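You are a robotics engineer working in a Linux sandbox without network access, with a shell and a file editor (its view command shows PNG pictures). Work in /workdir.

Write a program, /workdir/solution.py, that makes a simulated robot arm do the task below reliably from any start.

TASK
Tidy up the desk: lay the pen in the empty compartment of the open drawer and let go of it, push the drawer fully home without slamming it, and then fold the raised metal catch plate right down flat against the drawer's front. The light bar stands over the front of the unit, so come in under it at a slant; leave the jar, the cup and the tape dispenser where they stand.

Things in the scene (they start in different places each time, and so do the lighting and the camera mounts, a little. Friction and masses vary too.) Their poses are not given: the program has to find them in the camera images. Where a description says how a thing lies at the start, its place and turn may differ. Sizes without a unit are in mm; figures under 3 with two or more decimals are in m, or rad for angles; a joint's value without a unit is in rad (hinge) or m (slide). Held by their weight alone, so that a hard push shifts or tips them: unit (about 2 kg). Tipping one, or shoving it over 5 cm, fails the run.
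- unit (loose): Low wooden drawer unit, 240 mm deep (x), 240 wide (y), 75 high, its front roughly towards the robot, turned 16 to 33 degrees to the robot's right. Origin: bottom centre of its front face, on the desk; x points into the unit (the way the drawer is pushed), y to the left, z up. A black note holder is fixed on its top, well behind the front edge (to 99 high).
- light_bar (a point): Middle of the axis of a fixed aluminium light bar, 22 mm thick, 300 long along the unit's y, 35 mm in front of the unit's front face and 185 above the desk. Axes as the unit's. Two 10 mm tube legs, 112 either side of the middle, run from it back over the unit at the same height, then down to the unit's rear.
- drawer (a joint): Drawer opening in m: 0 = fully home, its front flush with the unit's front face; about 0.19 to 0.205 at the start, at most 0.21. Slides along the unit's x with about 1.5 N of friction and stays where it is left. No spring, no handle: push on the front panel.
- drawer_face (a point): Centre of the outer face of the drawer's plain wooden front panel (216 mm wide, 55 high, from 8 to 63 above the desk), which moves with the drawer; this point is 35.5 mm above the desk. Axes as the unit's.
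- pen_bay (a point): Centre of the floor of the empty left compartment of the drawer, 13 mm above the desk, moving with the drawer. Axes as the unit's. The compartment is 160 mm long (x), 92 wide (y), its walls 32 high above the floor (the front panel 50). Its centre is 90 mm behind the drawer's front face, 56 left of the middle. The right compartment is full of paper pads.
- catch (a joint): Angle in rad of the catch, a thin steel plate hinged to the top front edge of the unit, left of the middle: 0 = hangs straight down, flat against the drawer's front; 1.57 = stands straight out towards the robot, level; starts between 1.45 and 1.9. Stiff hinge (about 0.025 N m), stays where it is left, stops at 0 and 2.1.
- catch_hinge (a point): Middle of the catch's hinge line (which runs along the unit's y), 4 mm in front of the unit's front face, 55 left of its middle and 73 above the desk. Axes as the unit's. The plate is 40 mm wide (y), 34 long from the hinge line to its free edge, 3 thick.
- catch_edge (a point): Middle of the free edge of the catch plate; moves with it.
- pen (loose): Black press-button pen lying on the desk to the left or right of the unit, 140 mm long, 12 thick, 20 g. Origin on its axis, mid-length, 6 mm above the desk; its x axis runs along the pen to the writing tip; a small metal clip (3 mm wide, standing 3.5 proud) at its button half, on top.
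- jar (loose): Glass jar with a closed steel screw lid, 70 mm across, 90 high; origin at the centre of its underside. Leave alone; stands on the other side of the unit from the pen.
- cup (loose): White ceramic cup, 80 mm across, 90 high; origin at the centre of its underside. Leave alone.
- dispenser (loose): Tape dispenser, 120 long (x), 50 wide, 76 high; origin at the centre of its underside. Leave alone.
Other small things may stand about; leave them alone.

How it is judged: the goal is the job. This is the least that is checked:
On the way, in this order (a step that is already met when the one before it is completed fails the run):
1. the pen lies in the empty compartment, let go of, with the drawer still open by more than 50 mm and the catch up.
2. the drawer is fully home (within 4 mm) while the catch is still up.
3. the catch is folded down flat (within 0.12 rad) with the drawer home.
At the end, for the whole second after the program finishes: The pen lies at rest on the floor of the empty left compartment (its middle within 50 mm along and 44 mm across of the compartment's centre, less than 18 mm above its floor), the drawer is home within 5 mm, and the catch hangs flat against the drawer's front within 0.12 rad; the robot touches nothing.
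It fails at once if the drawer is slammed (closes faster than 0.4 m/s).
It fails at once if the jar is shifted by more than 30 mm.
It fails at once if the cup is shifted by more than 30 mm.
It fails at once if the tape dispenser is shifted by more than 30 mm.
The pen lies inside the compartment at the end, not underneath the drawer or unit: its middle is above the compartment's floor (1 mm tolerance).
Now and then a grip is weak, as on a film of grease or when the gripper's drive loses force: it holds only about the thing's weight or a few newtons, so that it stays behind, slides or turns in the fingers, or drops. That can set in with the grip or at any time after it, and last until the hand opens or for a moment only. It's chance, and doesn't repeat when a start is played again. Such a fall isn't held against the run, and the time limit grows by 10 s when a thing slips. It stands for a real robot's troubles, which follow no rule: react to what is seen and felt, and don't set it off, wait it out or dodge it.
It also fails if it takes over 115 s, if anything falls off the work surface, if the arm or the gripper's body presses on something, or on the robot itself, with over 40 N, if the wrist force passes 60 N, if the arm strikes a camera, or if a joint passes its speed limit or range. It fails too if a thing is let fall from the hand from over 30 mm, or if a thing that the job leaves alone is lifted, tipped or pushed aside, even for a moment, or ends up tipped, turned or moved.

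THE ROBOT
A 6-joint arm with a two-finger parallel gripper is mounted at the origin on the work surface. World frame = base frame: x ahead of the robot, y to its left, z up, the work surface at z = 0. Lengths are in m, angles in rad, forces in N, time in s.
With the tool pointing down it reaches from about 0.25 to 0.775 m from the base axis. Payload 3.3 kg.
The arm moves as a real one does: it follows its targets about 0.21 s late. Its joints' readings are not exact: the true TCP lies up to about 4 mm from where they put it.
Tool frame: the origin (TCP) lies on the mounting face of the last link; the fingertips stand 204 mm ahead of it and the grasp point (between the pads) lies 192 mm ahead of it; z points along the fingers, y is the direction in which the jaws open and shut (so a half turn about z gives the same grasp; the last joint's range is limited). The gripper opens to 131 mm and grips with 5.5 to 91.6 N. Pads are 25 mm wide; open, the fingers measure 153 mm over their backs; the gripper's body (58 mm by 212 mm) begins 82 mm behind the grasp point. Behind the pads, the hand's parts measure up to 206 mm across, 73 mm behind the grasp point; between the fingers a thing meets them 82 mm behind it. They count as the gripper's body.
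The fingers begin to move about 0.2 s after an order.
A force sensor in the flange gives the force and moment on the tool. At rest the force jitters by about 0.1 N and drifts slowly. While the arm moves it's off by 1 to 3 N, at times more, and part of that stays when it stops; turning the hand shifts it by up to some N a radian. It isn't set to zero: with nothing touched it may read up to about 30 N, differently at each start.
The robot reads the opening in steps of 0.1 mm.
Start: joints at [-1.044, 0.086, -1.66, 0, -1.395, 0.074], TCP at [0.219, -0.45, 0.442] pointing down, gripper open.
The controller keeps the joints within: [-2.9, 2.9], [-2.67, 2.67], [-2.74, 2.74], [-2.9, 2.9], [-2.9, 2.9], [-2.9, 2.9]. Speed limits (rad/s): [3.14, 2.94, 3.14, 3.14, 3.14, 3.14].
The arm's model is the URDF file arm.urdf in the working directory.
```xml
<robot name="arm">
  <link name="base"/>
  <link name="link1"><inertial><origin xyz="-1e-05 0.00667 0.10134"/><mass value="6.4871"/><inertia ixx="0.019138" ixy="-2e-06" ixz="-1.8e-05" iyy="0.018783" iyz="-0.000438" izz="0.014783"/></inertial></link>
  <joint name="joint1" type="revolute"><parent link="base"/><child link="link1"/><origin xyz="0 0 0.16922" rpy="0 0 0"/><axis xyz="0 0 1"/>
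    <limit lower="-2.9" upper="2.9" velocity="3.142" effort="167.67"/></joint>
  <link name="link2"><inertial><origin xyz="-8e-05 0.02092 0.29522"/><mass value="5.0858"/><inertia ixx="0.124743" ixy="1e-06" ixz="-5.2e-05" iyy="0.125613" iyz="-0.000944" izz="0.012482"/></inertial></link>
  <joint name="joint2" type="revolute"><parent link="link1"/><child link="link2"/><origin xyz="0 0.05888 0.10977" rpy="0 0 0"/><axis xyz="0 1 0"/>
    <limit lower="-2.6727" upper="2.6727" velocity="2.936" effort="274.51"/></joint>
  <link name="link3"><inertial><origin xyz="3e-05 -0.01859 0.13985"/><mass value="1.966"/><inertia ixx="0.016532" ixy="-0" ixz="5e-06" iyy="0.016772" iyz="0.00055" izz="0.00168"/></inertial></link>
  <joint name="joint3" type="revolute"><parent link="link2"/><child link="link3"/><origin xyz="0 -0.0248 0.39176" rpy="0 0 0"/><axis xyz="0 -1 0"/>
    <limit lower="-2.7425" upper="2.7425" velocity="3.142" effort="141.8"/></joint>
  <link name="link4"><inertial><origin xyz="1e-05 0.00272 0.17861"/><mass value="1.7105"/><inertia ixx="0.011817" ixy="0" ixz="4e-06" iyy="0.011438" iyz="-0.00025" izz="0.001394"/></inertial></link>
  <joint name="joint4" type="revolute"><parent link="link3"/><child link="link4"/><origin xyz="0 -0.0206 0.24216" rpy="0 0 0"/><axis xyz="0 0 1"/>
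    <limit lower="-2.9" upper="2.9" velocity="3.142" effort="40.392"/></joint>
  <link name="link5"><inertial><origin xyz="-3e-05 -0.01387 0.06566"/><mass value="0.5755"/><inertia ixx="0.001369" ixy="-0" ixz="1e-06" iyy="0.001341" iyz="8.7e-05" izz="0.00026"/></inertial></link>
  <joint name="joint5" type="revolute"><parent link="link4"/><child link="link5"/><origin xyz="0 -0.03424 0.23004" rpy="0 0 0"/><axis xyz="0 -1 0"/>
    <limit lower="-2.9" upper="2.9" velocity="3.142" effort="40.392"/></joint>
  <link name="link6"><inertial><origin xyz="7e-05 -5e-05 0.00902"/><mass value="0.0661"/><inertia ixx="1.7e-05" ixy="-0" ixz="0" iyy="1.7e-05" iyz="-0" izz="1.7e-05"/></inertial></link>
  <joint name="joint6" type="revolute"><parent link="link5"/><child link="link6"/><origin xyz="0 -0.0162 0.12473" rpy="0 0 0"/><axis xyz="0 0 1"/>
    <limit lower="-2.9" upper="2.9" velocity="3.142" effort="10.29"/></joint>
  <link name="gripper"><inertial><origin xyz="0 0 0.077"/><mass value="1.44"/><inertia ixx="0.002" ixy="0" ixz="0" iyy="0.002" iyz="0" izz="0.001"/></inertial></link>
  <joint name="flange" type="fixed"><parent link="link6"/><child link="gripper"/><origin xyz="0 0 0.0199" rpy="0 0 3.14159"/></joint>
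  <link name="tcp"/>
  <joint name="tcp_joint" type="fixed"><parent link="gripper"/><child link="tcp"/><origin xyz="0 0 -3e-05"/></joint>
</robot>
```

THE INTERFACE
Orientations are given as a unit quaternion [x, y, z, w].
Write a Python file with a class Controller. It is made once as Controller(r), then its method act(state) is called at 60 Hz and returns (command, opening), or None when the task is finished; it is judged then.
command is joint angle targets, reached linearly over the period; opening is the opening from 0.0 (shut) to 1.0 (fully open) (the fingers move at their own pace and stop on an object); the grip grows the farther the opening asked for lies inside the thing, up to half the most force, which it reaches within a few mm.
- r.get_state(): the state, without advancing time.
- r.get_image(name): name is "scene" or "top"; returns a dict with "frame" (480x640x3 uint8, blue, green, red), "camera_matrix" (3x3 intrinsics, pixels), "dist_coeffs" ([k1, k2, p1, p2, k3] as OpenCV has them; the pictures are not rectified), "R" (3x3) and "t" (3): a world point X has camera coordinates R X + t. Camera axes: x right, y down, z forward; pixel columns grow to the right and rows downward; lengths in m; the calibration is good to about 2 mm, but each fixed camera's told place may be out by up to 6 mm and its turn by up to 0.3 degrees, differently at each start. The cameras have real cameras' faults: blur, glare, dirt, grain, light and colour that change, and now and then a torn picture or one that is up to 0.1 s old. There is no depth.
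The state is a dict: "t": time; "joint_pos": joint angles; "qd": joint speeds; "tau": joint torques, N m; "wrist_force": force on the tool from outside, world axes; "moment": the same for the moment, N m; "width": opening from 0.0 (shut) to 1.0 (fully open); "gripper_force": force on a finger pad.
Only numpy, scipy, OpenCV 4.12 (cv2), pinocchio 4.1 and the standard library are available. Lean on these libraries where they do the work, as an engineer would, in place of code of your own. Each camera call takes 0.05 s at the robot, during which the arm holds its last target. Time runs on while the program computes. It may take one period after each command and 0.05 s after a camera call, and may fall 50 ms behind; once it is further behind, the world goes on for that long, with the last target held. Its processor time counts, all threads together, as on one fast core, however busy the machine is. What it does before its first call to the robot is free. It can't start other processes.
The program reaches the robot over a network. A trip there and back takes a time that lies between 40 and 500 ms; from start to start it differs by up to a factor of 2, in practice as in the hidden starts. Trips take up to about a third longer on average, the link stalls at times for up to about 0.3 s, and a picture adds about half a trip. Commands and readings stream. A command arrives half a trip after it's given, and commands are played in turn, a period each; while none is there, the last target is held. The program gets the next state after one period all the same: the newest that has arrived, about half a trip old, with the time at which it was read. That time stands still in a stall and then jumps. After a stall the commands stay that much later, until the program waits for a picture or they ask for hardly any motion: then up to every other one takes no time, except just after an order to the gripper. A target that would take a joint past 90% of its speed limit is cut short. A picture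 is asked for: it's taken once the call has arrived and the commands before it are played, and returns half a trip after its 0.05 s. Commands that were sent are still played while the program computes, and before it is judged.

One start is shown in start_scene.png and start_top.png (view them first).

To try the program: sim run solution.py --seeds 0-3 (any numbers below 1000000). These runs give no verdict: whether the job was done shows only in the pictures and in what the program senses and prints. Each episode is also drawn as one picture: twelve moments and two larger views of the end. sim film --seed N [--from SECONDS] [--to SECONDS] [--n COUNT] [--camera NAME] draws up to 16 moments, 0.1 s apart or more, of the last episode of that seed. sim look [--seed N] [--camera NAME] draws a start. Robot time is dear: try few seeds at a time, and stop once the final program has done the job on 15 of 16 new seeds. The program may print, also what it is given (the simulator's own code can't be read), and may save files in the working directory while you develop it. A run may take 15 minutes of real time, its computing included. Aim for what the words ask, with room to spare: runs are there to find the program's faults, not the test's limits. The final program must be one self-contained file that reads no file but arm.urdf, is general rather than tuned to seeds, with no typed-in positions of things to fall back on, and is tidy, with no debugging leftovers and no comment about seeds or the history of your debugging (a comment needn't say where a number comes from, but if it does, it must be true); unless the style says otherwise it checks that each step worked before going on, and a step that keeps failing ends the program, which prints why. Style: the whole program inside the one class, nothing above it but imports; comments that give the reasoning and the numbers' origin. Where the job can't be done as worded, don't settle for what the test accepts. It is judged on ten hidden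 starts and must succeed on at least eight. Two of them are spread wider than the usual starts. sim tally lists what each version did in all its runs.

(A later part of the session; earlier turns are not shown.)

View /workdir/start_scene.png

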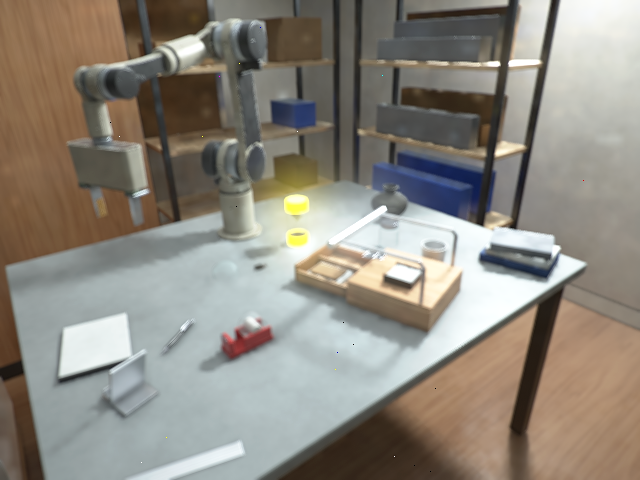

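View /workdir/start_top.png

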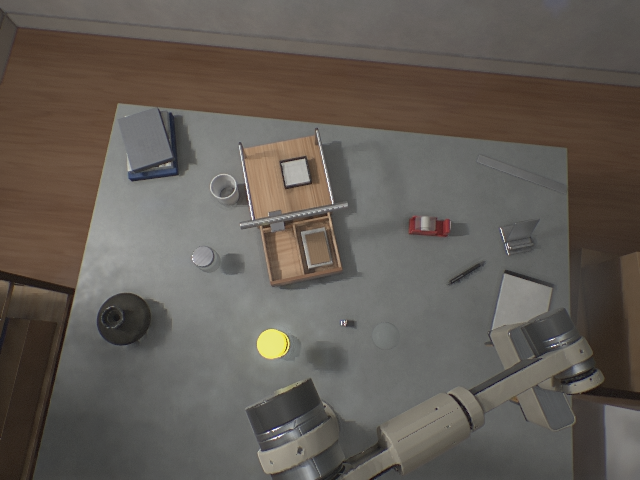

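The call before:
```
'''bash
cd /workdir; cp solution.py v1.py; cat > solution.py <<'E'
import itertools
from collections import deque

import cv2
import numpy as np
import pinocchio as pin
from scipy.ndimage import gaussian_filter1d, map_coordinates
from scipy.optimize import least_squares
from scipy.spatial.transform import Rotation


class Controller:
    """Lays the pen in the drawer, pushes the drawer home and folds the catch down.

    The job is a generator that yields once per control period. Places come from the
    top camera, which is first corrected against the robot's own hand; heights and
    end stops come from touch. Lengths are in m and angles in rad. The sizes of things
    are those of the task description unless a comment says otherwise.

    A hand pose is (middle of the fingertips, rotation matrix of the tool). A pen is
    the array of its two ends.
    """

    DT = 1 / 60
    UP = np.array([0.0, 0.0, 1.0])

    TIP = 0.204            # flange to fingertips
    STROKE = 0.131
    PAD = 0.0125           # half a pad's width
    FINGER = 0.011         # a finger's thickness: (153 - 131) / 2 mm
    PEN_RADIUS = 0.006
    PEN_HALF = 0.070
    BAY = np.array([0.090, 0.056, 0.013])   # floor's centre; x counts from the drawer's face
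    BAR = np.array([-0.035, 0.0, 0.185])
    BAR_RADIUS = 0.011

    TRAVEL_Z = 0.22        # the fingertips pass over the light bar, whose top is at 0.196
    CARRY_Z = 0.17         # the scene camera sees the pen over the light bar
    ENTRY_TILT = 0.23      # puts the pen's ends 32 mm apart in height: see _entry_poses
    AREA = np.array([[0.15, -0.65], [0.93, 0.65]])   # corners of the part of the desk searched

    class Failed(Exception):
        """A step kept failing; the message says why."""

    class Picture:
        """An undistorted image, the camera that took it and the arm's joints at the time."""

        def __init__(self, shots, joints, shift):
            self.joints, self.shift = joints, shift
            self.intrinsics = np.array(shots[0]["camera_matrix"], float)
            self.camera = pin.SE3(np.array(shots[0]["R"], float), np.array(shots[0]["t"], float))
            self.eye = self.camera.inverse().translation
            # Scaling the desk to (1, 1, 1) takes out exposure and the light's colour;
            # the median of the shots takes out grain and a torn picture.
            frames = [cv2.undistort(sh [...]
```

View /workdir/pics/z.png

```text
0 [621.2 -23.5  16.  201.9] 0.99 [515.2 370.4] 0.81 400 303 [1.0, 0.23, 0.002, 0.044, 0.016] [ 0. 30.] 1.2 0.1
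1 [657.1  55.   32.1 194.3] 0.98 [402.1 424.2] 0.8 239 1332 [1.0, 0.23, 0.002, 0.044, 0.016] [ 0. 30.] 1.16 0.14
2 [654.9   5.3  17.4 198.5] 0.91 [388.3 371.9] 0.86 257 315 [1.0, 0.23, 0.002, 0.044, 0.016] [ 0. 30.] 1.15 0.1
3 [667.3 -77.9  25.9 191.4] 0.86 [ 517.4 -343.4] 0.75 430 297 [-1.0, 0.23, 0.002, 0.044, 0.016] [ 0. 30.] 1.14 0.1
4 [615.8 107.7  17.5 198.2] 1.0 [446.8 218. ] 0.69 542 441 [1.0, 0.23, -0.012, 0.044, 0.015] [ 0. 30.] 1.13 0.09
5 [652.4 -33.3  20.7 190. ] 0.97 [511.9 157.6] 0.86 324 615 [1.0, 0.23, 0.002, 0.044, 0.016] [ 0. 30.] 1.19 0.05
6 [635.9  78.7  22.6 204.7] 1.0 [ 429.2 -265. ] 0.86 432 549 [1.0, 0.23, 0.002, 0.044, 0.016] [ 0. 30.] 1.26 0.1
7 [670.1  48.5  19.9 193.5] 0.96 [ 461.9 -322. ] 0.84 289 1017 [1.0, 0.23, 0.002, 0.044, 0.016] [ 0. 30.] 1.24 0.11
8 [580.9 -32.8  29.4 203. ] 0.94 [ 480.7 -339.3] 0.86 484 387 [1.0, 0.23, 0.002, 0.044, 0.016] [ 0. 30.] 1.06 0.11
9 [ 607.8 -122.7   28.8  200.6] 0.84 [ 575.8 -431.4] 0.8 287 231 [1.0, 0.23, 0.002, 0.044, 0.016] [ 0. 30.] 1.13 0.05
10 [666.7  13.8  18.4 196.9] 0.96 [ 427.9 -231.4] 0.92 489 414 [-1.0, 0.23, 0.002, 0.044, 0.016] [ 0. 30.] 1.05 0.1
11 [575.8 -96.7  16.4 191.1] 0.82 [523.5 194.8] 0.71 80 1047 [1.0, 0.23, 0.002, 0.044, 0.016] [ 0. 30.] 1.05 0.09
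12 [600.2 -22.2  18.9 194.6] 0.99 [ 374.1 -232.2] 0.85 373 597 [-1.0, 0.23, 0.002, 0.044, 0.016] [ 0. 30.] 1.03 0.1
13 [636.7 -56.5  20.1 191.3] 0.99 [593.8 192. ] 0.76 183 549 [-1.0, 0.23, 0.002, 0.044, 0.016] [ 0. 30.] 1.07 0.09
14 [631.5  55.6  30.8 198.9] 0.98 [ 370.5 -231.8] 0.78 158 1152 [-1.0, 0.23, 0.002, 0.044, 0.016] [ 0. 30.] 1.14 0.11
15 [629.4 -35.6  16.7 198.2] 0.98 [ 424.1 -206.9] 0.79 499 426 [-1.0, 0.23, 0.002, 0.044, 0.013] [ 0. 30.] 1.12 0.11
16 [660.6  54.4  21.9 198.9] 0.98 [ 346.5 -248.2] 0.82 427 645 [-1.0, 0.23, 0.002, 0.044, 0.016] [ 0. 30.] 1.06 0.15
17 [627.    1.9  22.3 192.5] 0.99 [ 539.1 -334.5] 0.91 619 135 [-1.0, 0.23, 0.002, 0.044, 0.016] [ 0. 30.] 1.25 0.06
18 [624.6  79.3  17.2 203.5] 0.99 [505.1 327.7] 0.64 502 132 [1.0, 0.45, 0.002, 0.044, 0.016] [ 0. 30.] 1.09 0.11
19 [655.8 -52.7  17.  193.2] 0.98 [ 536.8 -289.6] 0.84 368 444 [-1.0, 0.23, 0.002, 0.044, 0.016] [ 0. 30.] 1.25 0.13
20 [615.4 -63.   24.9 196.5] 0.96 [547.8 235.7] 0.79 340 690 [-1.0, 0.23, 0.002, 0.044, 0.016] [ 0. 30.] 1.24 0.06
21 [632.4 123.1  17.3 199.5] 0.95 [ 441.7 -366.8] 0.91 181 675 [-1.0, 0.23, 0.002, 0.044, 0.016] [ 0. 30.] 1.23 0.12
22 [ 626.4 -125.3   27.2  196.6] 0.84 [561.2 341.3] 0.84 511 387 [1.0, 0.23, 0.002, 0.044, 0.016] [ 0. 30.] 1.24 0.07
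23 [664.1 -50.1  17.5 199.1] 0.95 [ 494.9 -260.8] 0.89 376 444 [1.0, 0.23, 0.002, 0.044, 0.016] [ 0. 30.] 1.13 0.08
```

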